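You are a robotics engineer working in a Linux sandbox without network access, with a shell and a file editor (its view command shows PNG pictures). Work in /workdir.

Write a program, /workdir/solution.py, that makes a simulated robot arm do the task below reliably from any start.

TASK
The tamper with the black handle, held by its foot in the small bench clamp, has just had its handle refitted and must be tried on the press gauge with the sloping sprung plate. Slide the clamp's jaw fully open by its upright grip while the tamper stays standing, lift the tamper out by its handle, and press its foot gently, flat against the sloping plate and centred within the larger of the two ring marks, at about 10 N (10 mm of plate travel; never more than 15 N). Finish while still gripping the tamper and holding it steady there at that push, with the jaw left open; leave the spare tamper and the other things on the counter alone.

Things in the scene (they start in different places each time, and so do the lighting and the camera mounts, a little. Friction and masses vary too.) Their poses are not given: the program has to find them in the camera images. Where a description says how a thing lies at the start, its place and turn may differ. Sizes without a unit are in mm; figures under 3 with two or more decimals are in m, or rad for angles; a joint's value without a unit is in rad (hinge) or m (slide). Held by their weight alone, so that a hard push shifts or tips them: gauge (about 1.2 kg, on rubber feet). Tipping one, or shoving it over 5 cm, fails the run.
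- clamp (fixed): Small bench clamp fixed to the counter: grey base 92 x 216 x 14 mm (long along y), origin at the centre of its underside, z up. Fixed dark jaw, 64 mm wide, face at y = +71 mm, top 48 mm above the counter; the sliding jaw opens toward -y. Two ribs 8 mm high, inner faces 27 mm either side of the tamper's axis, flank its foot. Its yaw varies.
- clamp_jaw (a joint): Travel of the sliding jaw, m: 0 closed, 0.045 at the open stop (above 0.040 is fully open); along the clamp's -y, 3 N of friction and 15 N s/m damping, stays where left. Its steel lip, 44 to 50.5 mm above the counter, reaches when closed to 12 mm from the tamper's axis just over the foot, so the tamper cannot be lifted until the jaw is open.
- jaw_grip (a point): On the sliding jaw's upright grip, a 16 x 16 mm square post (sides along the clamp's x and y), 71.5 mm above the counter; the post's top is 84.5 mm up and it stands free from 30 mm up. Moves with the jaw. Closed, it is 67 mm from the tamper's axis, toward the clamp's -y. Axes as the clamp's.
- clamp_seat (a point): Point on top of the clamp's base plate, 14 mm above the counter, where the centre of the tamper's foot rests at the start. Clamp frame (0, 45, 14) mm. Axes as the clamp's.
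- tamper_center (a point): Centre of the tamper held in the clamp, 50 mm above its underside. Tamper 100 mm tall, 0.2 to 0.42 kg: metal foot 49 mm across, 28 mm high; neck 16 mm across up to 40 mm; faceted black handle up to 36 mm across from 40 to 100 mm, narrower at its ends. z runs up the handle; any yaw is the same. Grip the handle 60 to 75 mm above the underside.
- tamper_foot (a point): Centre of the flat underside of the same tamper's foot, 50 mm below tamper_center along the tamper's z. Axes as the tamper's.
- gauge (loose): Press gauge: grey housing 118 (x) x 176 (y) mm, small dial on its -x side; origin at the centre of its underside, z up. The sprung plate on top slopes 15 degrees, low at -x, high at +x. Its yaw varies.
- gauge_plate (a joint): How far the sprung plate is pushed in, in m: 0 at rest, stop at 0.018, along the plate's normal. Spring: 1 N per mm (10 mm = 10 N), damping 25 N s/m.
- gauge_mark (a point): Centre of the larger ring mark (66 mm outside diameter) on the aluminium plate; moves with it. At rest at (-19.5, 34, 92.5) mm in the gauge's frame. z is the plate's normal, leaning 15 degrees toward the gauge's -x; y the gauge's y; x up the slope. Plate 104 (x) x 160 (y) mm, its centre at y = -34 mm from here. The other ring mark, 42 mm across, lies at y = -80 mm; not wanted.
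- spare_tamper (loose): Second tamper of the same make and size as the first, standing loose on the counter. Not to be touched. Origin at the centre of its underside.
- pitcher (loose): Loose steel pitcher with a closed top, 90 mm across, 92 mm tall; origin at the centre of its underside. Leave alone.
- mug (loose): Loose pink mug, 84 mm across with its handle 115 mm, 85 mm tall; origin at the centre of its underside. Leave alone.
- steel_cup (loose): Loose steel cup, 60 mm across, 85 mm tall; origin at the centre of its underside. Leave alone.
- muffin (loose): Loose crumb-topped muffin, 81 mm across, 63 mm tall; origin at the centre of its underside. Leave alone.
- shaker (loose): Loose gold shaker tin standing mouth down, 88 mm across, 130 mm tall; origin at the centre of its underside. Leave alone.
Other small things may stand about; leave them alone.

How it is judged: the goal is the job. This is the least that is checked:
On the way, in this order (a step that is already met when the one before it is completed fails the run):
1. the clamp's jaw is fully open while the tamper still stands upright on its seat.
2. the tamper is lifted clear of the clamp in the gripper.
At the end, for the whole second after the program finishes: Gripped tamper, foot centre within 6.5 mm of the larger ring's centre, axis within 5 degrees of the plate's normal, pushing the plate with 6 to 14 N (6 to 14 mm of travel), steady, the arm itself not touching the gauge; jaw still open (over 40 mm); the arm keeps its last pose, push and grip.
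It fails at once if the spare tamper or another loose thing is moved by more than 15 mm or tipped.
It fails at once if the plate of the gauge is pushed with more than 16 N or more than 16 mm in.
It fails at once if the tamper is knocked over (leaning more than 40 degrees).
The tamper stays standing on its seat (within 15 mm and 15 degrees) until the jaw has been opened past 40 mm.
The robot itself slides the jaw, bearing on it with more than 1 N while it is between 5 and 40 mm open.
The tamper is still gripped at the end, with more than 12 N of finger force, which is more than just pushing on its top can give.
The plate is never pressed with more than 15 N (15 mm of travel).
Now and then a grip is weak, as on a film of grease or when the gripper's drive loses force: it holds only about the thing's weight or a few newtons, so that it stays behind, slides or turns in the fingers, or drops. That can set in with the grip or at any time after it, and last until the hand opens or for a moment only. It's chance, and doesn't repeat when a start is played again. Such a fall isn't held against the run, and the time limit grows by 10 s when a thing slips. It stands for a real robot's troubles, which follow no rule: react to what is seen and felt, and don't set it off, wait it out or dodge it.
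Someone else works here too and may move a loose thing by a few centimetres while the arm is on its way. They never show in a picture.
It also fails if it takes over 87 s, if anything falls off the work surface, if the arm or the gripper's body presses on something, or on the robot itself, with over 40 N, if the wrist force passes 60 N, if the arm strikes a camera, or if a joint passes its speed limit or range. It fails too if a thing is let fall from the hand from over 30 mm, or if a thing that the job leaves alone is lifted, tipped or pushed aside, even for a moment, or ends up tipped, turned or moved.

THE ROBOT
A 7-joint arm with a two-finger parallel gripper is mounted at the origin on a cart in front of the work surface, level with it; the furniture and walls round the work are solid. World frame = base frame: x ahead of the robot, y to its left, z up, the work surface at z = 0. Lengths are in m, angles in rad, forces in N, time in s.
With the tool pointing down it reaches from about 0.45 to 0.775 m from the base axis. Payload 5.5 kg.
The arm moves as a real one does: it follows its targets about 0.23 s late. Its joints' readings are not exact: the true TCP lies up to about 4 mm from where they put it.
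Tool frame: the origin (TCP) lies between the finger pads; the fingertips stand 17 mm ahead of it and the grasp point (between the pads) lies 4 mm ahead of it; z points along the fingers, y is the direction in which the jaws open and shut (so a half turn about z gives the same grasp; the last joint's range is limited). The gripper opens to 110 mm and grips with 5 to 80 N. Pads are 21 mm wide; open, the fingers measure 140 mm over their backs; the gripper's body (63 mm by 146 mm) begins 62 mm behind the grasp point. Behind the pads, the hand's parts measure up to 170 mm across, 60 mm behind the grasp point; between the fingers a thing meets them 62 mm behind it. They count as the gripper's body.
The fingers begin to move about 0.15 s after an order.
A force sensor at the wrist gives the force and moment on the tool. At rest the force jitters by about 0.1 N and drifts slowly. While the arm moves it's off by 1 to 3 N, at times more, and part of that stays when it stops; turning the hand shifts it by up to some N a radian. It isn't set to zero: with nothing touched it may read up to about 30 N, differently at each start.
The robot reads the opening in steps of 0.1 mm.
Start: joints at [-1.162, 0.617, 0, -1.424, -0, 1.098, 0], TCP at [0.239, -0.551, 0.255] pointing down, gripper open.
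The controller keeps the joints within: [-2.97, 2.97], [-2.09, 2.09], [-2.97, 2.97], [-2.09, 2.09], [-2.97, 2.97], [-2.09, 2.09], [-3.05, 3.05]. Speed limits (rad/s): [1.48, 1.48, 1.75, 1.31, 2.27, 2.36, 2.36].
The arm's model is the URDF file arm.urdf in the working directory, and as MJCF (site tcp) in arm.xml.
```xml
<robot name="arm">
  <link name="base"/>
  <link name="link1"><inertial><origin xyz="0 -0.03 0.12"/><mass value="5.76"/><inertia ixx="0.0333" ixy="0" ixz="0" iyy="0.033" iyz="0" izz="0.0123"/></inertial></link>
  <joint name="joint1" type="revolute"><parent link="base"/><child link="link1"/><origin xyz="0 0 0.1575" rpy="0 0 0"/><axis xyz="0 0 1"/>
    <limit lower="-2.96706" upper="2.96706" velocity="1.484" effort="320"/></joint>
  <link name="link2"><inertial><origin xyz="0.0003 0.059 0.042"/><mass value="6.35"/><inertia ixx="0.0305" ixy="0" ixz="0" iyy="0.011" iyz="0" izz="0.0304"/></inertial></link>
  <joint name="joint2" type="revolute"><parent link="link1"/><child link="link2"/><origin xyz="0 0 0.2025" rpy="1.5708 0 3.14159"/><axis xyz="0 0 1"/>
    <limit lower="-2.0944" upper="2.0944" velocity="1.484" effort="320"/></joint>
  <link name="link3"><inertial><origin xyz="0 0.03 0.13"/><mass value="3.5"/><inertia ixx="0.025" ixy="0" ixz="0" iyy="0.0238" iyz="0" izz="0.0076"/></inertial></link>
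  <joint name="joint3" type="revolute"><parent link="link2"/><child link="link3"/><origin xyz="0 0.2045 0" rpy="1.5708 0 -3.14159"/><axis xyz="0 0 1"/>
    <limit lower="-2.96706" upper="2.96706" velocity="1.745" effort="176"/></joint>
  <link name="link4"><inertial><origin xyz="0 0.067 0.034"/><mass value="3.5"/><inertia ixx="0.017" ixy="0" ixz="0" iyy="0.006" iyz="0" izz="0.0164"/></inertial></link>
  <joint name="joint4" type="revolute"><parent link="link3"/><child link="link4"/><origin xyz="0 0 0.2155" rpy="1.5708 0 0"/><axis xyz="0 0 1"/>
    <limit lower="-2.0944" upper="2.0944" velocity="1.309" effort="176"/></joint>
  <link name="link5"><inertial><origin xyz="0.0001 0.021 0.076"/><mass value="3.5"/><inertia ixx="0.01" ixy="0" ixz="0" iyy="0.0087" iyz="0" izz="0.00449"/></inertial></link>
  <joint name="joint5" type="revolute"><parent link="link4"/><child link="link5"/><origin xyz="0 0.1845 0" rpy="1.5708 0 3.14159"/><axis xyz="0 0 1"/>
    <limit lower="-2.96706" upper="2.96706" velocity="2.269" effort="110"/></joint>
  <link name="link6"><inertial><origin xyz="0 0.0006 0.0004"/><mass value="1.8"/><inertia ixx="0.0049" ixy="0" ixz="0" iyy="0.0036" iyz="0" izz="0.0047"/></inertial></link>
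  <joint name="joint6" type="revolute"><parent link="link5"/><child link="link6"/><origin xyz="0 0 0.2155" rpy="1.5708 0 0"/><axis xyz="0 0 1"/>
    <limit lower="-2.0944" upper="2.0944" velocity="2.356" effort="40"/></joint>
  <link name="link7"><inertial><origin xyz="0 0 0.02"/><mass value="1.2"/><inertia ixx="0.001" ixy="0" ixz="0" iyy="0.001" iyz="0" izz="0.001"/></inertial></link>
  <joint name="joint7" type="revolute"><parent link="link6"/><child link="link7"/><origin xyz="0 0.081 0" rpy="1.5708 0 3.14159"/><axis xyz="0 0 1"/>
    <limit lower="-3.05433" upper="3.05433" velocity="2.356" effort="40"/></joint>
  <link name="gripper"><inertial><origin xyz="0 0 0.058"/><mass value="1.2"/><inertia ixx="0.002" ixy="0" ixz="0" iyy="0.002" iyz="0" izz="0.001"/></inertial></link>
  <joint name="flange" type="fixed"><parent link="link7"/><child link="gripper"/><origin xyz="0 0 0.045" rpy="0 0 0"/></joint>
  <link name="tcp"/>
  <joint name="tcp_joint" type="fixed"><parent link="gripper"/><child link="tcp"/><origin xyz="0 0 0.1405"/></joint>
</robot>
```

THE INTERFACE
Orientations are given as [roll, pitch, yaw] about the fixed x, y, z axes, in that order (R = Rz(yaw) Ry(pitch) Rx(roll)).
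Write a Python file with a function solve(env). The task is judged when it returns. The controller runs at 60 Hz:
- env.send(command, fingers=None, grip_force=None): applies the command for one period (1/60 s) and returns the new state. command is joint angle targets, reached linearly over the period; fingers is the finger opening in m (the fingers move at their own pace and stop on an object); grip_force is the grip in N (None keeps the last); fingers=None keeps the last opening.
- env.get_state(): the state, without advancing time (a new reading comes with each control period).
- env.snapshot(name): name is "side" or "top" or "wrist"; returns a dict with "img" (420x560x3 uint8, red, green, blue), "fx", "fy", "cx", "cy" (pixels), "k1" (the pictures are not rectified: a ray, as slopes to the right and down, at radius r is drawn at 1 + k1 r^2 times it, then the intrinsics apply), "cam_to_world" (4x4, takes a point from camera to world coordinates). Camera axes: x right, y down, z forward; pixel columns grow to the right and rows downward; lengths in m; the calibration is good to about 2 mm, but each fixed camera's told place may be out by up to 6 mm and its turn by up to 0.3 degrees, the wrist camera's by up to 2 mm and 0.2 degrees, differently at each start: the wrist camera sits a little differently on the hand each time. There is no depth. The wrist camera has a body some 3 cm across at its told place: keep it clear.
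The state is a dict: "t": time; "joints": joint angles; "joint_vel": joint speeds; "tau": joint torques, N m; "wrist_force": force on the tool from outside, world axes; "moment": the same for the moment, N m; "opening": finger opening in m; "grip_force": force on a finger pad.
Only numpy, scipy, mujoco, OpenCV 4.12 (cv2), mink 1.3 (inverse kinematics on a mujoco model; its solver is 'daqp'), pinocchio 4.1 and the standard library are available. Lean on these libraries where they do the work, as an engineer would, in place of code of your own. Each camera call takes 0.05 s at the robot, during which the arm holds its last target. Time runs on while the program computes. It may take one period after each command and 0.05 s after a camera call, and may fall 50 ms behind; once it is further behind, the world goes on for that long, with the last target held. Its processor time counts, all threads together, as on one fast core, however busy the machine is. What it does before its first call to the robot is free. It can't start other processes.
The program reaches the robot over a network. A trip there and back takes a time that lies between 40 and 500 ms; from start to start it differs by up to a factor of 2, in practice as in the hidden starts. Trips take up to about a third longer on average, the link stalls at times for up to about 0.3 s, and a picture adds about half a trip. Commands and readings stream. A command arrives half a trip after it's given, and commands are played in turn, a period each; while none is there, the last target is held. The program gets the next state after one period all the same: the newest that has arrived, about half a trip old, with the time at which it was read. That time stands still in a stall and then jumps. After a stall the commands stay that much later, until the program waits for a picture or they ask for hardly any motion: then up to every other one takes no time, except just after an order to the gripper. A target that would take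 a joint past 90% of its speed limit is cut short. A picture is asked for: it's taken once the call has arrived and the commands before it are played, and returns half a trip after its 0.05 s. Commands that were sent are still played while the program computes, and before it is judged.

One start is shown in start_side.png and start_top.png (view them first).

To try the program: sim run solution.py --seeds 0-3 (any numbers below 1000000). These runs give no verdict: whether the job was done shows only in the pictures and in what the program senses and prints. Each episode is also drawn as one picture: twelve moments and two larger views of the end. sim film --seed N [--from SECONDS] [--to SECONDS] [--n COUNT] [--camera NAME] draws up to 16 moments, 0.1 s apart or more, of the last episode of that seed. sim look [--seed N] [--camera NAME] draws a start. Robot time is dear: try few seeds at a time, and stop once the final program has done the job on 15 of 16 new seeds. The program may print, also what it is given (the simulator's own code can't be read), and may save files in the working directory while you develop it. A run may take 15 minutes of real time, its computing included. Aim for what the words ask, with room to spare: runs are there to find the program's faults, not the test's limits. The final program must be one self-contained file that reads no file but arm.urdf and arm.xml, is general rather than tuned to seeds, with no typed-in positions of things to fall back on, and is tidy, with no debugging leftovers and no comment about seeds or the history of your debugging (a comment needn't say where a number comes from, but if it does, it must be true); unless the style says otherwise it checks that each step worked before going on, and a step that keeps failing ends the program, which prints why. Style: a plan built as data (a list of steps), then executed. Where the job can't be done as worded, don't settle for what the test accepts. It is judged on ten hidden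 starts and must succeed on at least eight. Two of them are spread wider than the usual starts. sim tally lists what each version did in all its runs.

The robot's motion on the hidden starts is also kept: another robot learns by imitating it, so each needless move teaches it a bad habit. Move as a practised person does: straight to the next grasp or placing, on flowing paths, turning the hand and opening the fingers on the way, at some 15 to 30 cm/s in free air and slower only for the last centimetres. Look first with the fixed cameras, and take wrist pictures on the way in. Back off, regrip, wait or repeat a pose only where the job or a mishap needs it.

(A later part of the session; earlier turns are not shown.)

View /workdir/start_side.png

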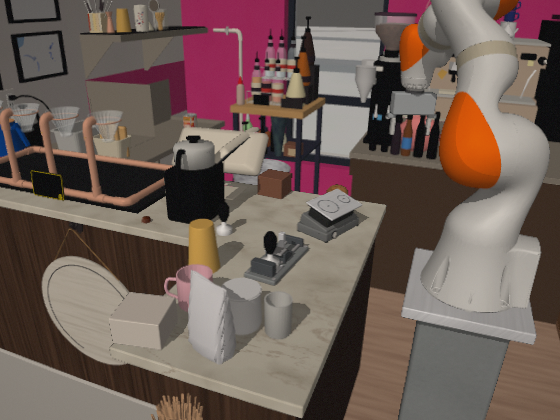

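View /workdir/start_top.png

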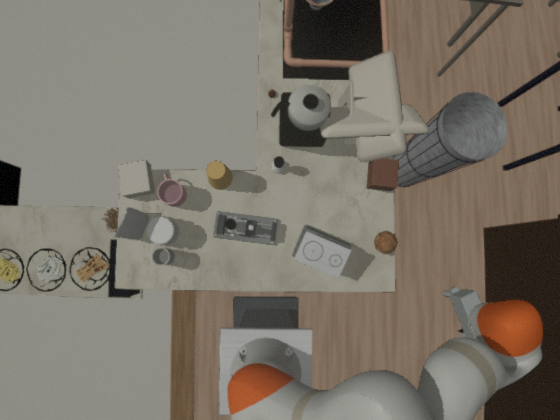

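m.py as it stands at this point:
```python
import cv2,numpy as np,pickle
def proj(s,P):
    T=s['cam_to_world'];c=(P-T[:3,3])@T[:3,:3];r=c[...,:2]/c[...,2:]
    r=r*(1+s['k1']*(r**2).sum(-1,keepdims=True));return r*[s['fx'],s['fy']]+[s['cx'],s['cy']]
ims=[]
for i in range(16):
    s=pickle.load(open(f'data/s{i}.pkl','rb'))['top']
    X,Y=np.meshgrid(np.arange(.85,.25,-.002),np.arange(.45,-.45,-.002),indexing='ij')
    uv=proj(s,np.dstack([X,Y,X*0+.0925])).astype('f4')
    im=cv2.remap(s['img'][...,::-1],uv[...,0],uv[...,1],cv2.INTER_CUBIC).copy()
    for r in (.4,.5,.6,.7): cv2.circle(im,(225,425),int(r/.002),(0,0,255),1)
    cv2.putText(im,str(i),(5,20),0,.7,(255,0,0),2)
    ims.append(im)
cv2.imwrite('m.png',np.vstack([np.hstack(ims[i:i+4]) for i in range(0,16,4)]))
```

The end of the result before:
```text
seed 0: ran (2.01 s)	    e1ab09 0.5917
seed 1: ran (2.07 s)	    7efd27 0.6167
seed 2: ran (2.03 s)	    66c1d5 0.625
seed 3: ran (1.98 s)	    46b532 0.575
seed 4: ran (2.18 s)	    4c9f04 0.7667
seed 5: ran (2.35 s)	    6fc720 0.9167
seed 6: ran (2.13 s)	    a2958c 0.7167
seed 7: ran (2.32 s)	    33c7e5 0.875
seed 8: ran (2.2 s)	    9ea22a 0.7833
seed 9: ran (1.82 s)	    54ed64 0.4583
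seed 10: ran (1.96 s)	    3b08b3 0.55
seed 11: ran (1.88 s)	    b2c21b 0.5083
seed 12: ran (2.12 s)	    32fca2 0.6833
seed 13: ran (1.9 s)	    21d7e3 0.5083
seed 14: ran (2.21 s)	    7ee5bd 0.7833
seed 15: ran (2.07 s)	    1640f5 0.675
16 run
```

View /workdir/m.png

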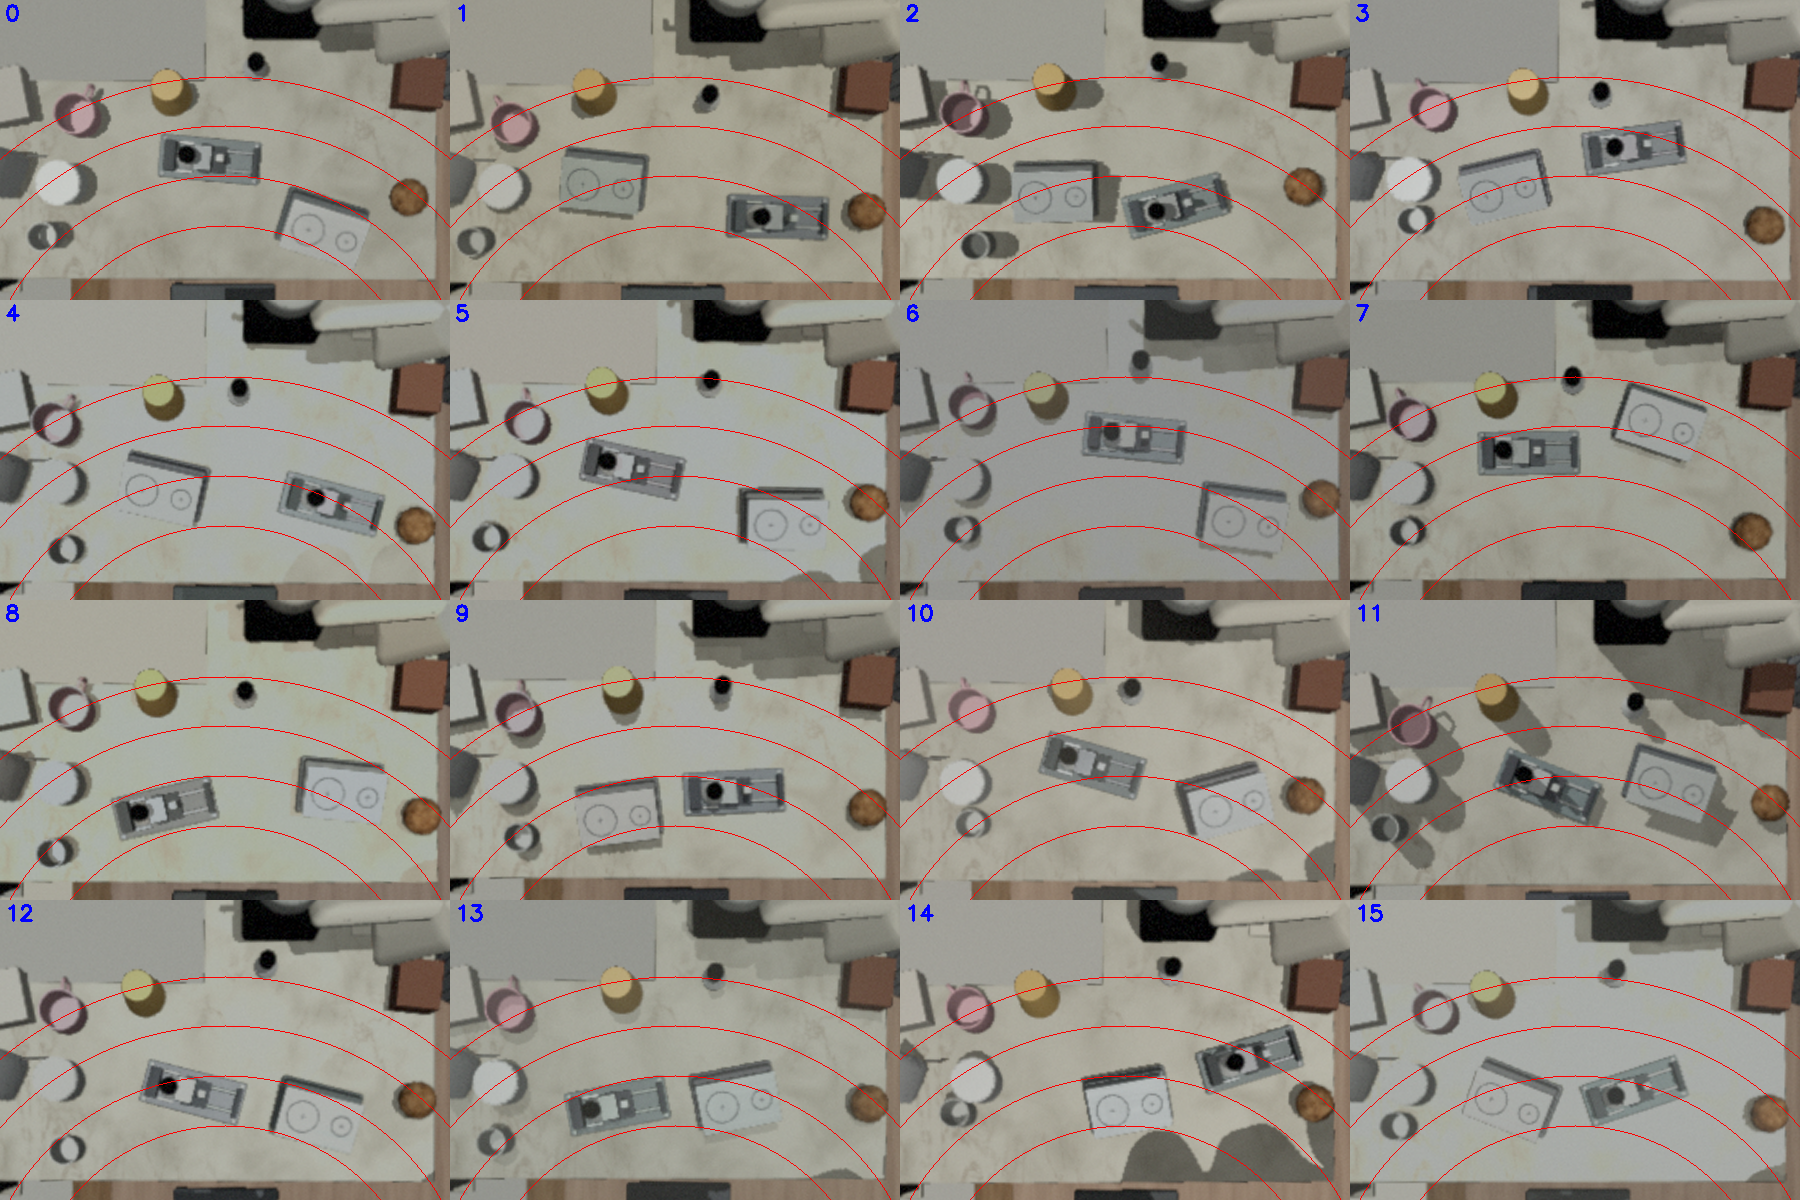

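```bash
cd /workdir; cat > explore.py <<'E'
import pickle, numpy as np, mujoco, mink, time
from scipy.spatial.transform import Rotation as Rot
m=mujoco.MjModel.from_xml_path('arm.xml'); cfg=mink.Configuration(m)
task=mink.FrameTask('tcp','site',1,0.3); post=mink.PostureTask(m,[0,0,.02,0,0,0,0]); post.set_target(np.zeros(7))
def ik(q,p,R):
    cfg.update(q); task.set_target(mink.SE3.from_rotation_and_translation(mink.SO3.from_matrix(R),np.array(p,float)))
    for i in range(60): cfg.integrate_inplace(mink.solve_ik(cfg,[task,post],1,'daqp',1e-4),.5)
    print(cfg.q.round(2),np.abs(task.compute_error(cfg)).max()); return cfg.q.copy()
def fk(q):
    cfg.update(q); return cfg.get_transform_frame_to_world('tcp','site').as_matrix()
def hand(yaw,lean=0):
    return Rot.from_euler('ZY',[yaw,180+lean],degrees=True).as_matrix()
q0=np.array([-1.162, 0.617, 0, -1.424, -0, 1.098, 0]); print(fk(q0).round(3), hand(-66.6).round(3))
stops=[((.54,.04,.22),0,0,.11),((.54,.01,.15),0,0,.036),((.58,.076,.165),0,22,.07),((.54,.01,.15),-90,0,.036),((.42,-.168,.25),-10,5,.016)]
qs=[];q=q0
for p,y,l,o in stops: q=ik(q,p,hand(y,l)); qs.append(q)
def solve(env):
    q=env.get_state()['joints']; out=[]; log=[]
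    for qn,st in zip(qs,stops):
        n=int(60*max(1.2,np.abs(qn-q).max()*1.9/1.0))
        for i in range(1,n+30):
            u=min(i/n,1); c=q+(qn-q)*(10*u**3-15*u**4+6*u**5); log.append((c,env.send(c,fingers=st[3])))
        q=qn; out.append({c:env.snapshot(c) for c in('wrist','side','top')}); out[-1]['state']=env.get_state()
    pickle.dump((out,log),open('data/explore.pkl','wb'))
E
python explore.py && sim run explore.py --seeds 0 | tail -3
cat > m.py <<'E'
import cv2,numpy as np,pickle
out,log=pickle.load(open('data/explore.pkl','rb'))
ims=[cv2.resize(o['wrist']['img'][...,::-1],None,fx=1.5,fy=1.5,interpolation=cv2.INTER_CUBIC) for o in out]; ims.append(ims[0]*0)
cv2.imwrite('m.png',np.vstack([np.hstack(ims[i:i+2]) for i in range(0,6,2)]))
ims=[cv2.resize(o['side']['img'][80:300,180:400,::-1],None,fx=3,fy=3,interpolation=cv2.INTER_CUBIC) for o in out]; ims.append(ims[0]*0)
cv2.imwrite('m2.png',np.vstack([np.hstack(ims[i:i+3]) for i in range(0,6,3)]))
E
python m.py
```

View /workdir/m.png

View /workdir/m2.png

```text
[[-0.398  0.918  0.001  0.239]
 [ 0.918  0.398 -0.002 -0.551]
 [-0.003  0.    -1.     0.255]
 [ 0.     0.     0.     1.   ]] [[-0.397  0.918  0.   ]
 [ 0.918  0.397 -0.   ]
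 [-0.     0.    -1.   ]]
[ 0.07  0.54  0.   -1.65 -0.    0.95  0.07] 2.2898349882893854e-15
[ 0.02  0.65 -0.   -1.69 -0.    0.8   0.02] 1.1102230246251565e-16
[ 0.11  0.93  0.   -1.16  0.04  1.43  0.1 ] 2.220446049250313e-16
[ 0.02  0.65 -0.   -1.69 -0.    0.8   1.59] 5.773159728050814e-15
[-0.37  0.37  0.   -1.83 -0.02  1.03 -0.18] 1.0685896612017132e-15
    [-0.37  0.37  0.   -1.83 -0.02  1.03 -0.18] 1.0685896612017132e-15
seed 0 drawn, picture: /workdir/pics/film_19_0.png
1 run
```

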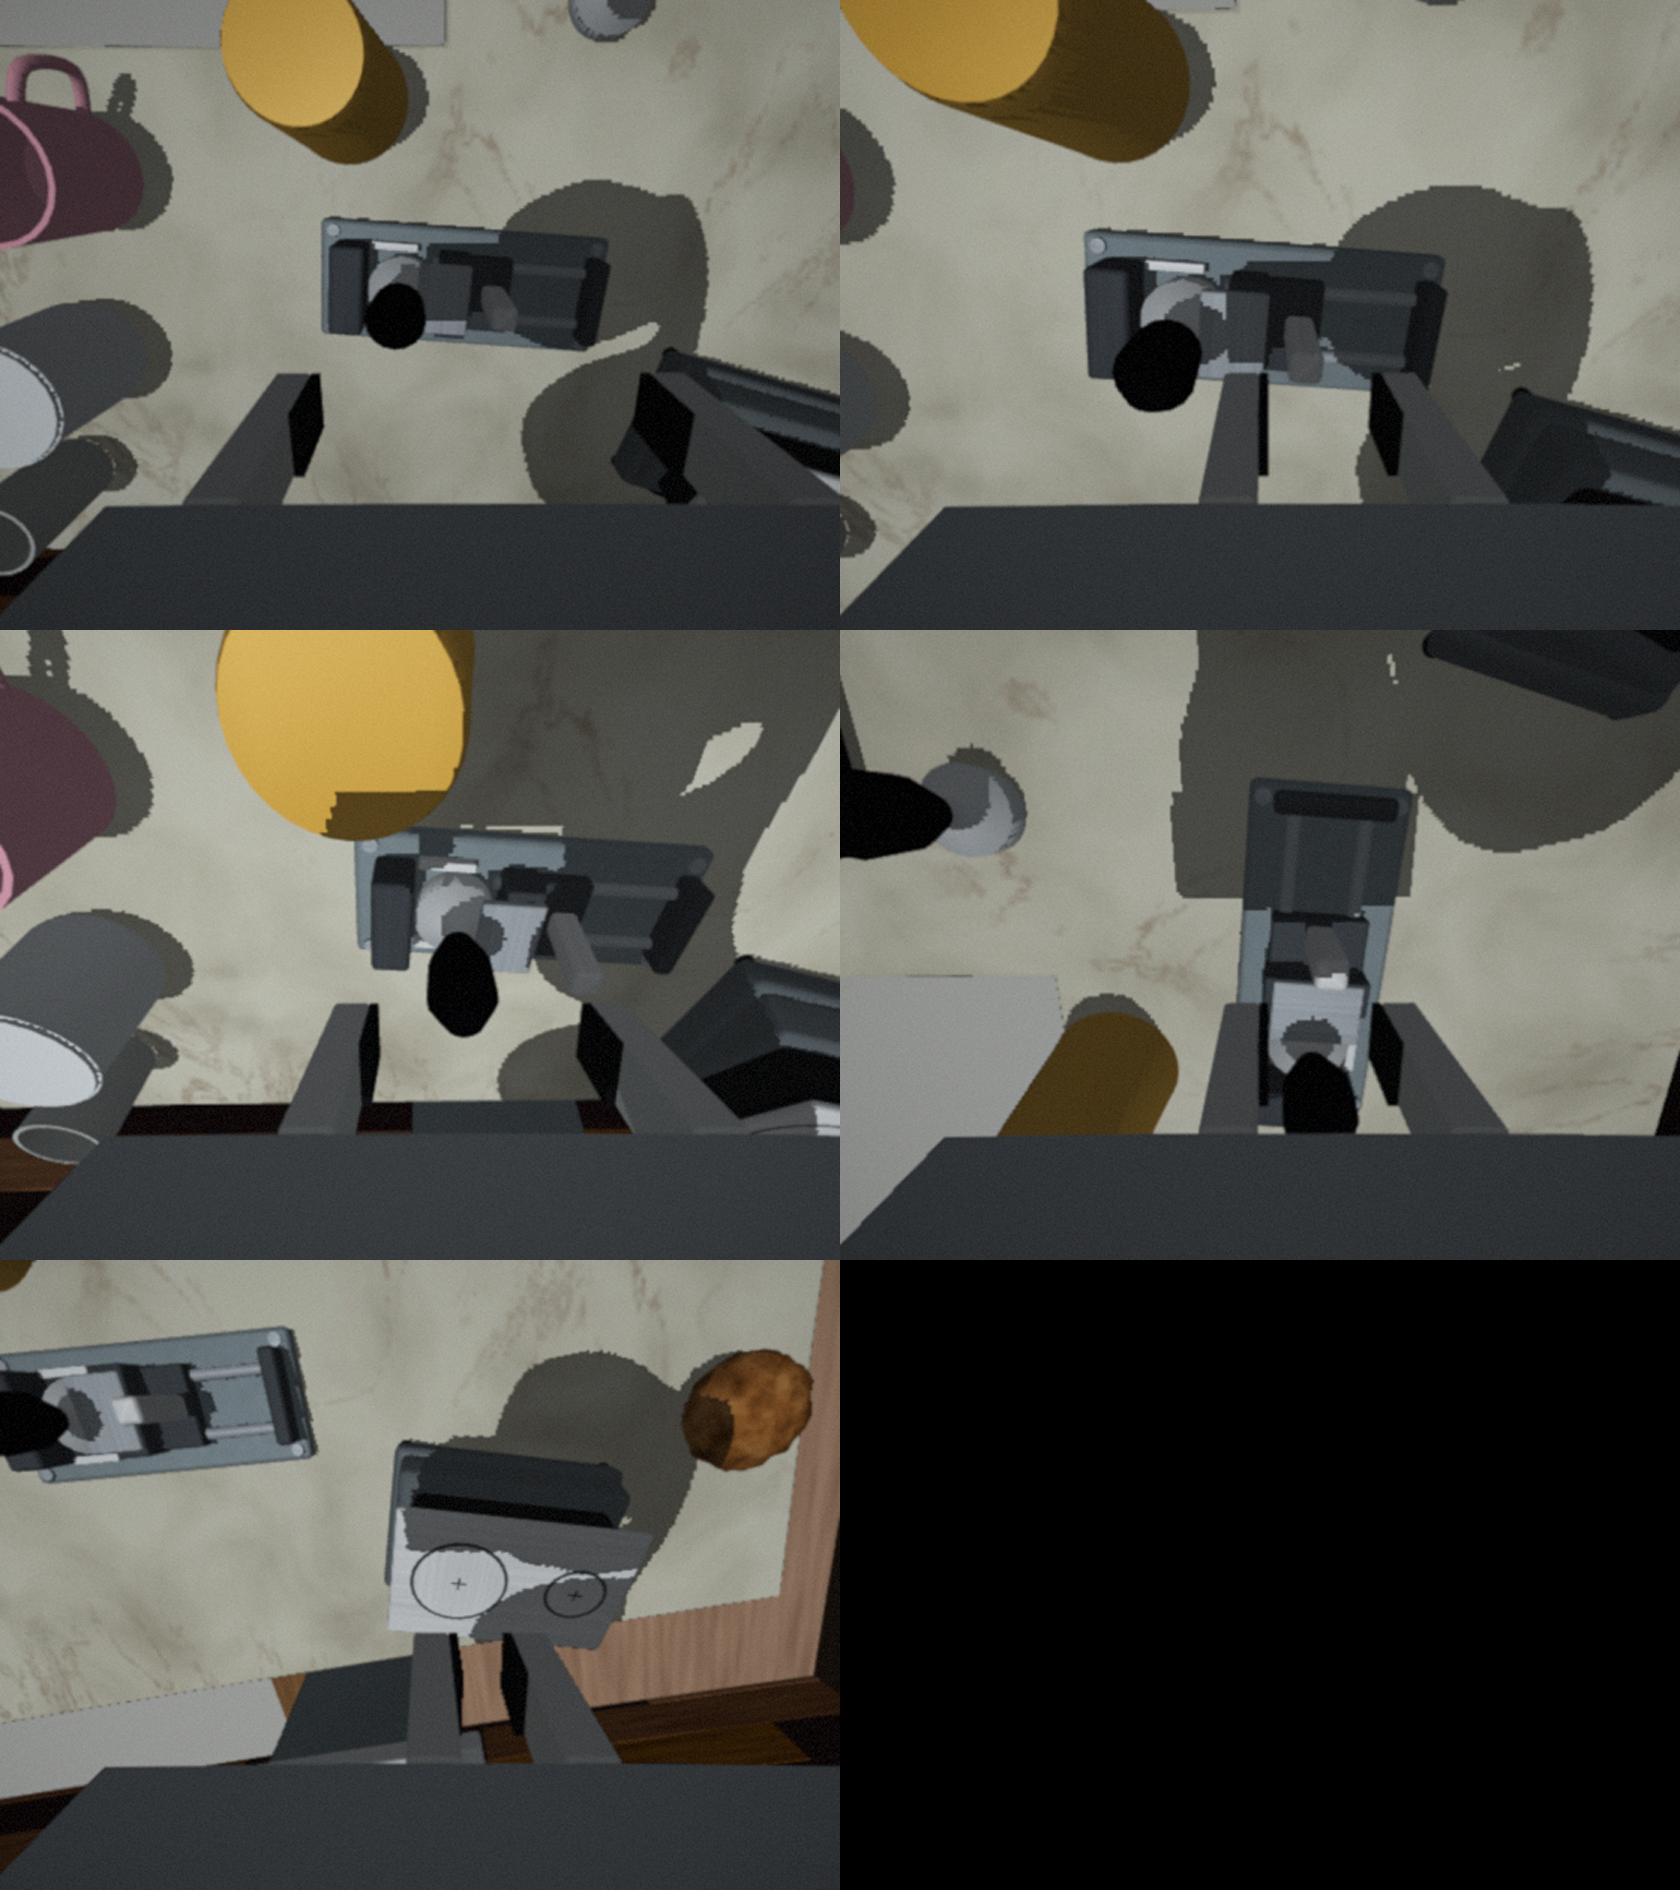

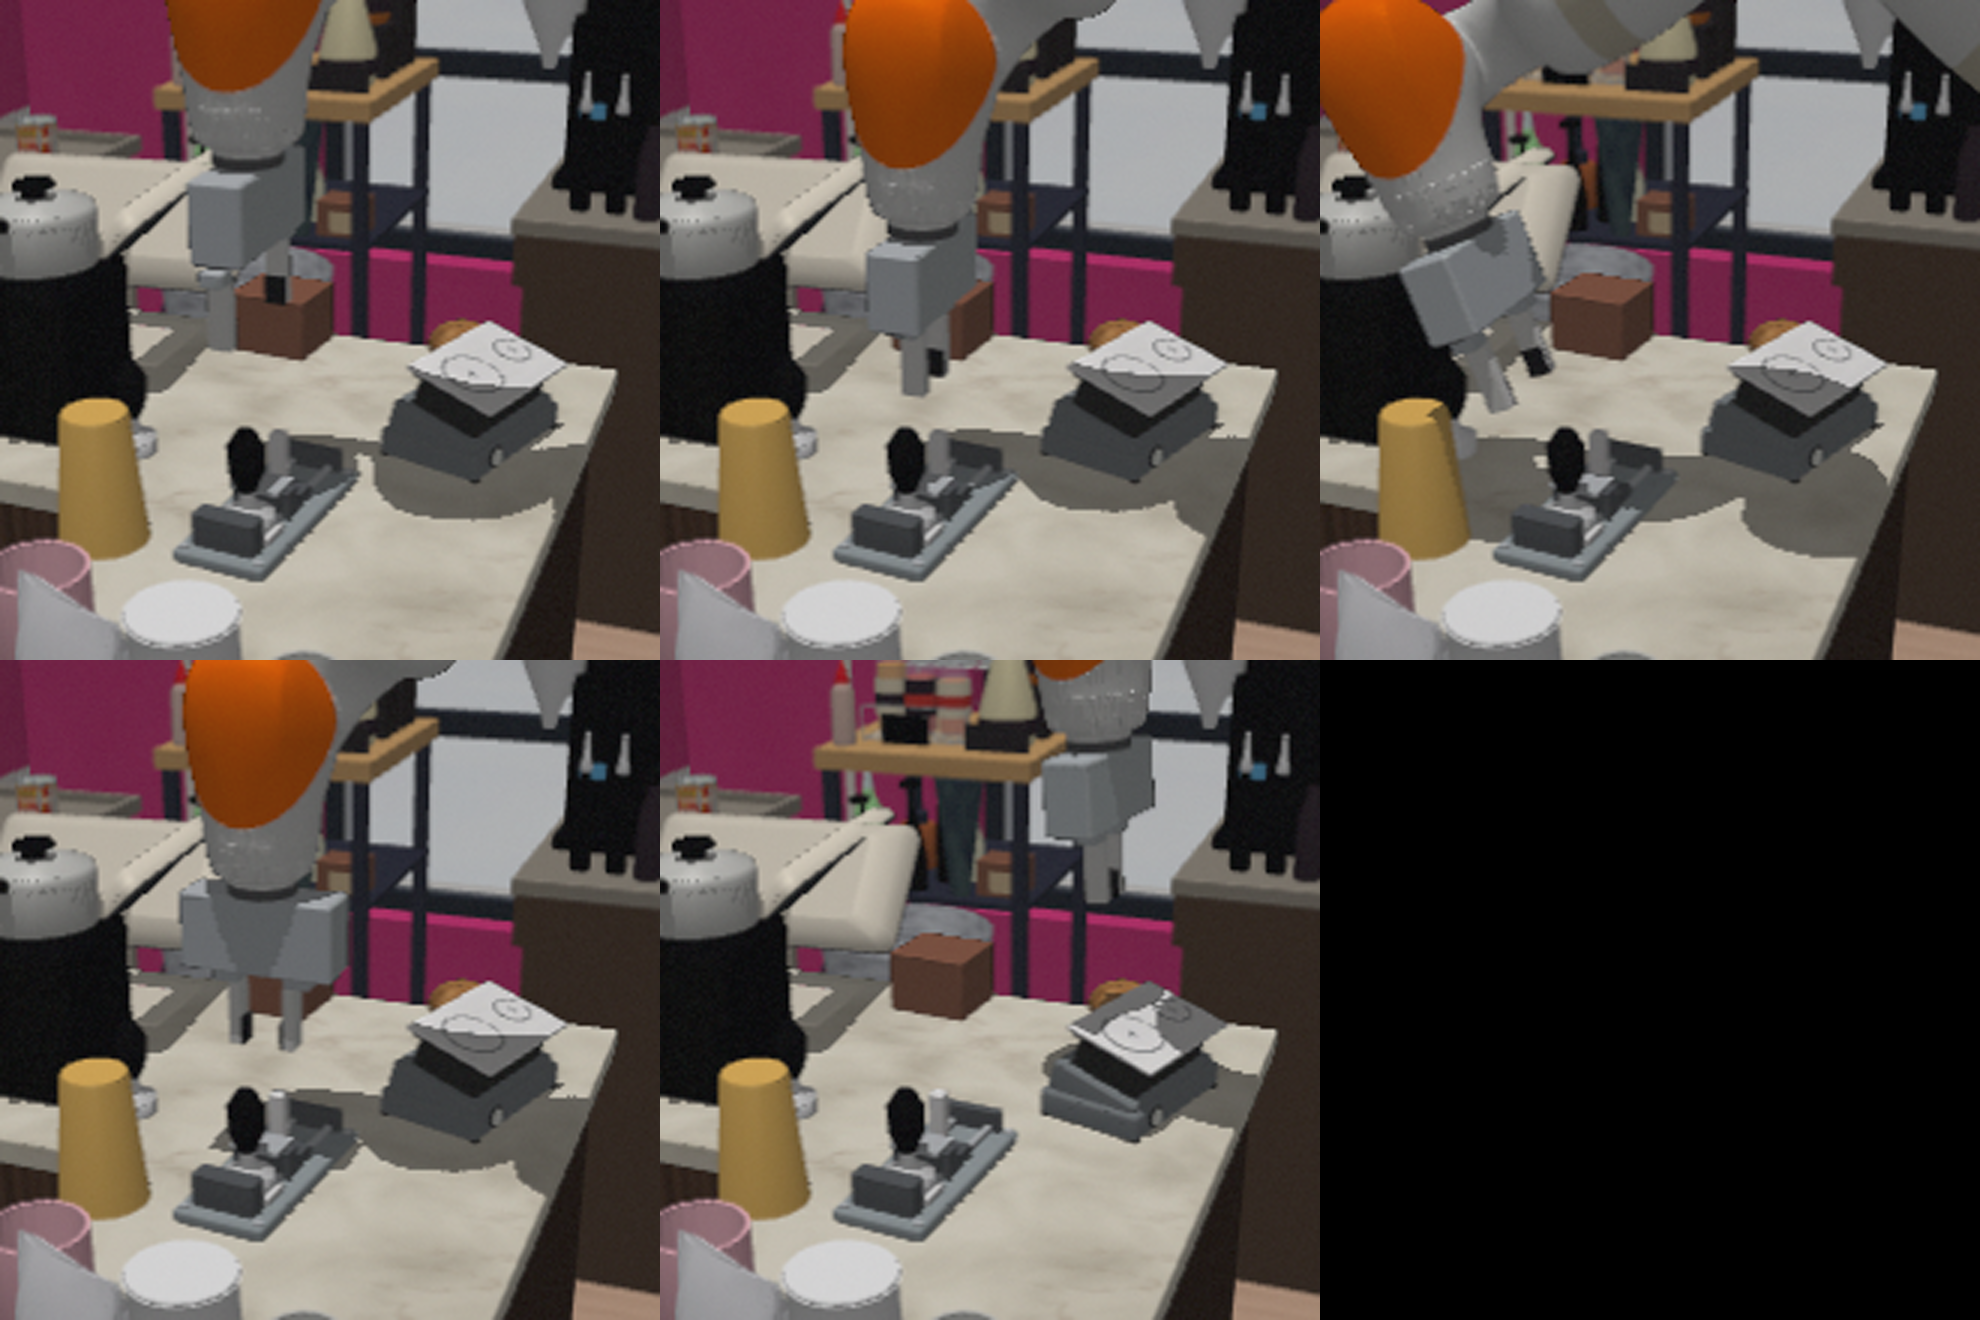

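```bash
cd /workdir; cat > m.py <<'E'
import cv2,numpy as np,pickle
out,log=pickle.load(open('data/explore.pkl','rb'))
def g(im): return (255*(im/255.)**.6).astype('u1')
a=cv2.resize(g(out[1]['wrist']['img'][140:290,150:420,::-1]),None,fx=6,fy=6,interpolation=cv2.INTER_CUBIC)
b=cv2.resize(g(out[2]['wrist']['img'][125:285,220:490,::-1]),None,fx=6,fy=6,interpolation=cv2.INTER_CUBIC)
cv2.imwrite('m.png',np.vstack([a,b]))
import explore as e
np.set_printoptions(precision=4,suppress=True)
for o in out:
    T=e.fk(o['state']['joints']); print((np.linalg.inv(T)@o['wrist']['cam_to_world'])[:3].ravel(), o['state']['wrist_force'],o['state']['opening'])
for c,s in log[::12]: print(round(s['t'],2),(e.fk(c)[:3,3]-e.fk(s['joints'])[:3,3])*1e3,s['wrist_force'].round(1),s['opening'])
E
python m.py
```

View /workdir/m.png

```text
[[-0.398  0.918  0.001  0.239]
 [ 0.918  0.398 -0.002 -0.551]
 [-0.003  0.    -1.     0.255]
 [ 0.     0.     0.     1.   ]] [[-0.397  0.918  0.   ]
 [ 0.918  0.397 -0.   ]
 [-0.     0.    -1.   ]]
[ 0.07  0.54  0.   -1.65 -0.    0.95  0.07] 2.2898349882893854e-15
[ 0.02  0.65 -0.   -1.69 -0.    0.8   0.02] 1.1102230246251565e-16
[ 0.11  0.93  0.   -1.16  0.04  1.43  0.1 ] 2.220446049250313e-16
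[ 0.02  0.65 -0.   -1.69 -0.    0.8   1.59] 5.773159728050814e-15
[-0.37  0.37  0.   -1.83 -0.02  1.03 -0.18] 1.0685896612017132e-15
[ 0.0001  0.9555  0.295  -0.0755 -1.      0.0003 -0.0004  0.017  -0.0005
 -0.295   0.9555 -0.1206] [  7.2671  16.5427 -28.9075] 0.109968
[-0.0003  0.9555  0.295  -0.0754 -1.     -0.0001 -0.0005  0.0173 -0.0005
 -0.295   0.9555 -0.1207] [  7.3164  16.6541 -28.8261] 0.03596
[-0.0002  0.9557  0.2942 -0.0753 -1.     -0.0001 -0.0005  0.0171 -0.0004
 -0.2942  0.9557 -0.1205] [  7.1894  16.5595 -28.2546] 0.069948
[-0.0007  0.9555  0.295  -0.0754 -1.     -0.0005 -0.0008  0.0173 -0.0006
 -0.295   0.9555 -0.1206] [  9.4643  17.1925 -28.7399] 0.03596
[-0.      0.9555  0.295  -0.0755 -1.      0.0001 -0.0005  0.0172 -0.0005
 -0.295   0.9555 -0.1205] [  7.4479  16.6743 -29.0415] 0.016008
0.0 [ 0.0024  0.0012 -0.0001] [  8.8  17.2 -28.7] 0.11054800000000001
0.12 [ 4.5593  2.4054 -0.2503] [  8.9  17.2 -28.8] 0.11054800000000001
0.27 [27.6748 15.416  -1.5297] [  8.7  17.1 -28.8] 0.11054800000000001
0.52 [70.1335 44.0061 -3.9936] [  8.2  16.9 -29. ] 0.109968
0.72 [118.2007  89.6728  -7.1817] [  6.8  16.  -28.8] 0.109968
0.88 [155.4148 150.8486 -10.5057] [  6.6  15.5 -29.1] 0.109968
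1.12 [144.3302 198.6062 -12.0117] [  7.2  16.2 -28.8] 0.109968
1.32 [110.9635 231.3154 -12.6078] [  7.4  15.9 -29.3] 0.109968
1.49 [ 69.8645 242.7834 -12.4496] [  9.5  17.  -28.6] 0.109968
1.73 [ 20.1932 191.5918  -9.4882] [  9.5  18.1 -29.2] 0.109968
1.91 [ -1.5172 142.196   -7.0039] [  8.9  17.7 -28.7] 0.109968
2.12 [-7.2471 74.2334 -3.6749] [  7.2  18.5 -28.8] 0.109968
2.31 [-4.4484 31.3521 -1.6066] [  7.4  18.8 -28.2] 0.109968
2.52 [-1.2643  7.7567 -0.3906] [  7.   17.4 -29.1] 0.109968
2.72 [-0.2584  1.5271 -0.078 ] [  7.3  17.1 -29.2] 0.109968
4.03 [ 0.1887 -1.0547 -2.5103] [  7.3  16.6 -28.9] 0.109968
4.23 [  0.8891  -6.1635 -14.7027] [  7.5  16.5 -28.7] 0.098368
4.43 [  1.1063 -13.7356 -32.2938] [  7.1  17.  -28.4] 0.039208
4.63 [  0.062  -18.5781 -43.306 ] [  7.4  17.1 -28.3] 0.036076
4.83 [ -1.1784 -16.5349 -38.2821] [  7.4  16.7 -28.8] 0.03596
4.99 [ -1.2562 -10.8902 -25.1343] [  7.8  16.5 -28.9] 0.03596
5.23 [-0.4528 -3.1383 -7.243 ] [  7.4  16.1 -29.2] 0.03596
5.42 [-0.0969 -0.7817 -1.8118] [  7.2  16.7 -29.2] 0.03596
6.71 [0.4903 0.4692 0.0023] [  7.2  16.7 -28.8] 0.03596
6.92 [7.0777 7.178  0.2187] [  7.2  16.6 -28.8] 0.03596
7.11 [19.1119 22.3925  2.0716] [  7.   16.8 -28.7] 0.067048
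7.33 [25.4981 37.3246  6.7407] [  6.8  16.1 -28.6] 0.069948
7.52 [20.9948 40.4815 10.9157] [  7.2  16.3 -28.7] 0.069948
7.72 [10.9459 27.8515  9.6361] [  7.8  17.1 -28.8] 0.069948
7.87 [ 5.0767 15.3166  5.9642] [  8.1  17.  -28. ] 0.069948
8.11 [0.8765 3.2071 1.4743] [  7.8  17.1 -28.2] 0.069948
9.39 [-0.0004  0.0004 -0.0008] [  7.2  16.6 -28.2] 0.069948
9.59 [-0.0899 -0.3381 -0.1451] [  7.3  16.5 -28.2] 0.069948
9.81 [-0.5277 -1.9223 -0.8222] [  7.2  16.4 -28.1] 0.065192
10.0 [-1.4856 -5.1006 -2.1136] [  7.3  16.6 -28.2] 0.036772
10.19 [-2.9966 -9.4009 -3.697 ] [  7.5  17.1 -28.1] 0.03596
10.41 [ -4.9315 -13.5441  -4.9169] [  7.2  17.2 -28.1] 0.03596
10.57 [ -7.6206 -18.1027  -5.9206] [  7.6  16.8 -28. ] 0.03596
10.79 [-10.0581 -20.203   -5.6623] [  7.   16.5 -28.2] 0.03596
10.99 [-12.3344 -21.0906  -4.8692] [  8.   17.2 -28.8] 0.03596
11.19 [-13.7416 -20.2332  -3.645 ] [  7.7  17.7 -29. ] 0.03596
11.41 [-13.3329 -17.1145  -2.2087] [  8.8  16.7 -29.4] 0.03596
11.57 [-13.0276 -15.2113  -1.3877] [  8.4  17.4 -28.9] 0.03596
11.78 [ -9.9249 -10.6292  -0.5874] [  8.8  16.9 -28.6] 0.03596
12.01 [-5.6355 -5.6706 -0.1606] [  8.9  16.7 -29.2] 0.03596
12.17 [-3.1271 -3.0638 -0.056 ] [  9.1  17.  -29.1] 0.03596
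12.38 [-0.957  -0.9087 -0.0235] [  9.   17.3 -28.6] 0.03596
12.6 [-0.1786 -0.175  -0.0045] [  9.6  17.3 -28.6] 0.03596
13.83 [-0.0276 -0.0839  0.043 ] [  9.4  17.2 -28.7] 0.03596
14.04 [-0.5241 -1.5462  0.7899] [  9.5  17.3 -28.7] 0.03596
14.24 [-2.0247 -5.9018  3.0187] [  9.5  17.3 -28.7] 0.017168
14.41 [ -4.8003 -13.4061   6.8686] [  9.5  17.2 -28.6] 0.016008
14.63 [ -8.3356 -21.7912  11.22  ] [  9.4  17.1 -29.1] 0.016008
14.84 [-12.5784 -29.9885  15.5554] [  9.   17.5 -29.1] 0.016008
15.04 [-17.3721 -37.0809  19.4504] [  8.7  17.3 -28.9] 0.016008
15.22 [-23.1662 -44.0085  23.4287] [  9.3  17.5 -29.1] 0.016008
15.43 [-27.5742 -46.0896  25.0527] [  9.5  17.5 -28.6] 0.016008
15.63 [-30.5614 -44.8325  24.9961] [  9.1  17.2 -28.8] 0.016008
15.82 [-33.1604 -43.2764  24.8197] [  8.7  17.5 -28.7] 0.016008
16.02 [-33.4446 -39.1716  23.1679] [  8.   16.9 -28.7] 0.016008
16.23 [-29.3091 -30.9361  18.9352] [  8.   16.9 -28.9] 0.016008
16.4 [-26.4041 -25.8227  16.2186] [  7.2  16.5 -28.4] 0.016008
16.63 [-17.8287 -16.2698  10.5282] [  7.5  16.9 -28.6] 0.016008
16.84 [-11.178   -9.7687   6.4377] [  7.9  16.9 -28.5] 0.016008
17.04 [-5.4917 -4.6686  3.1148] [  7.4  16.5 -28. ] 0.016008
17.23 [-2.0937 -1.7473  1.1731] [  7.4  16.6 -28.7] 0.016008
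17.42 [-0.5391 -0.4408  0.2978] [  7.4  16.6 -28.9] 0.016008
```

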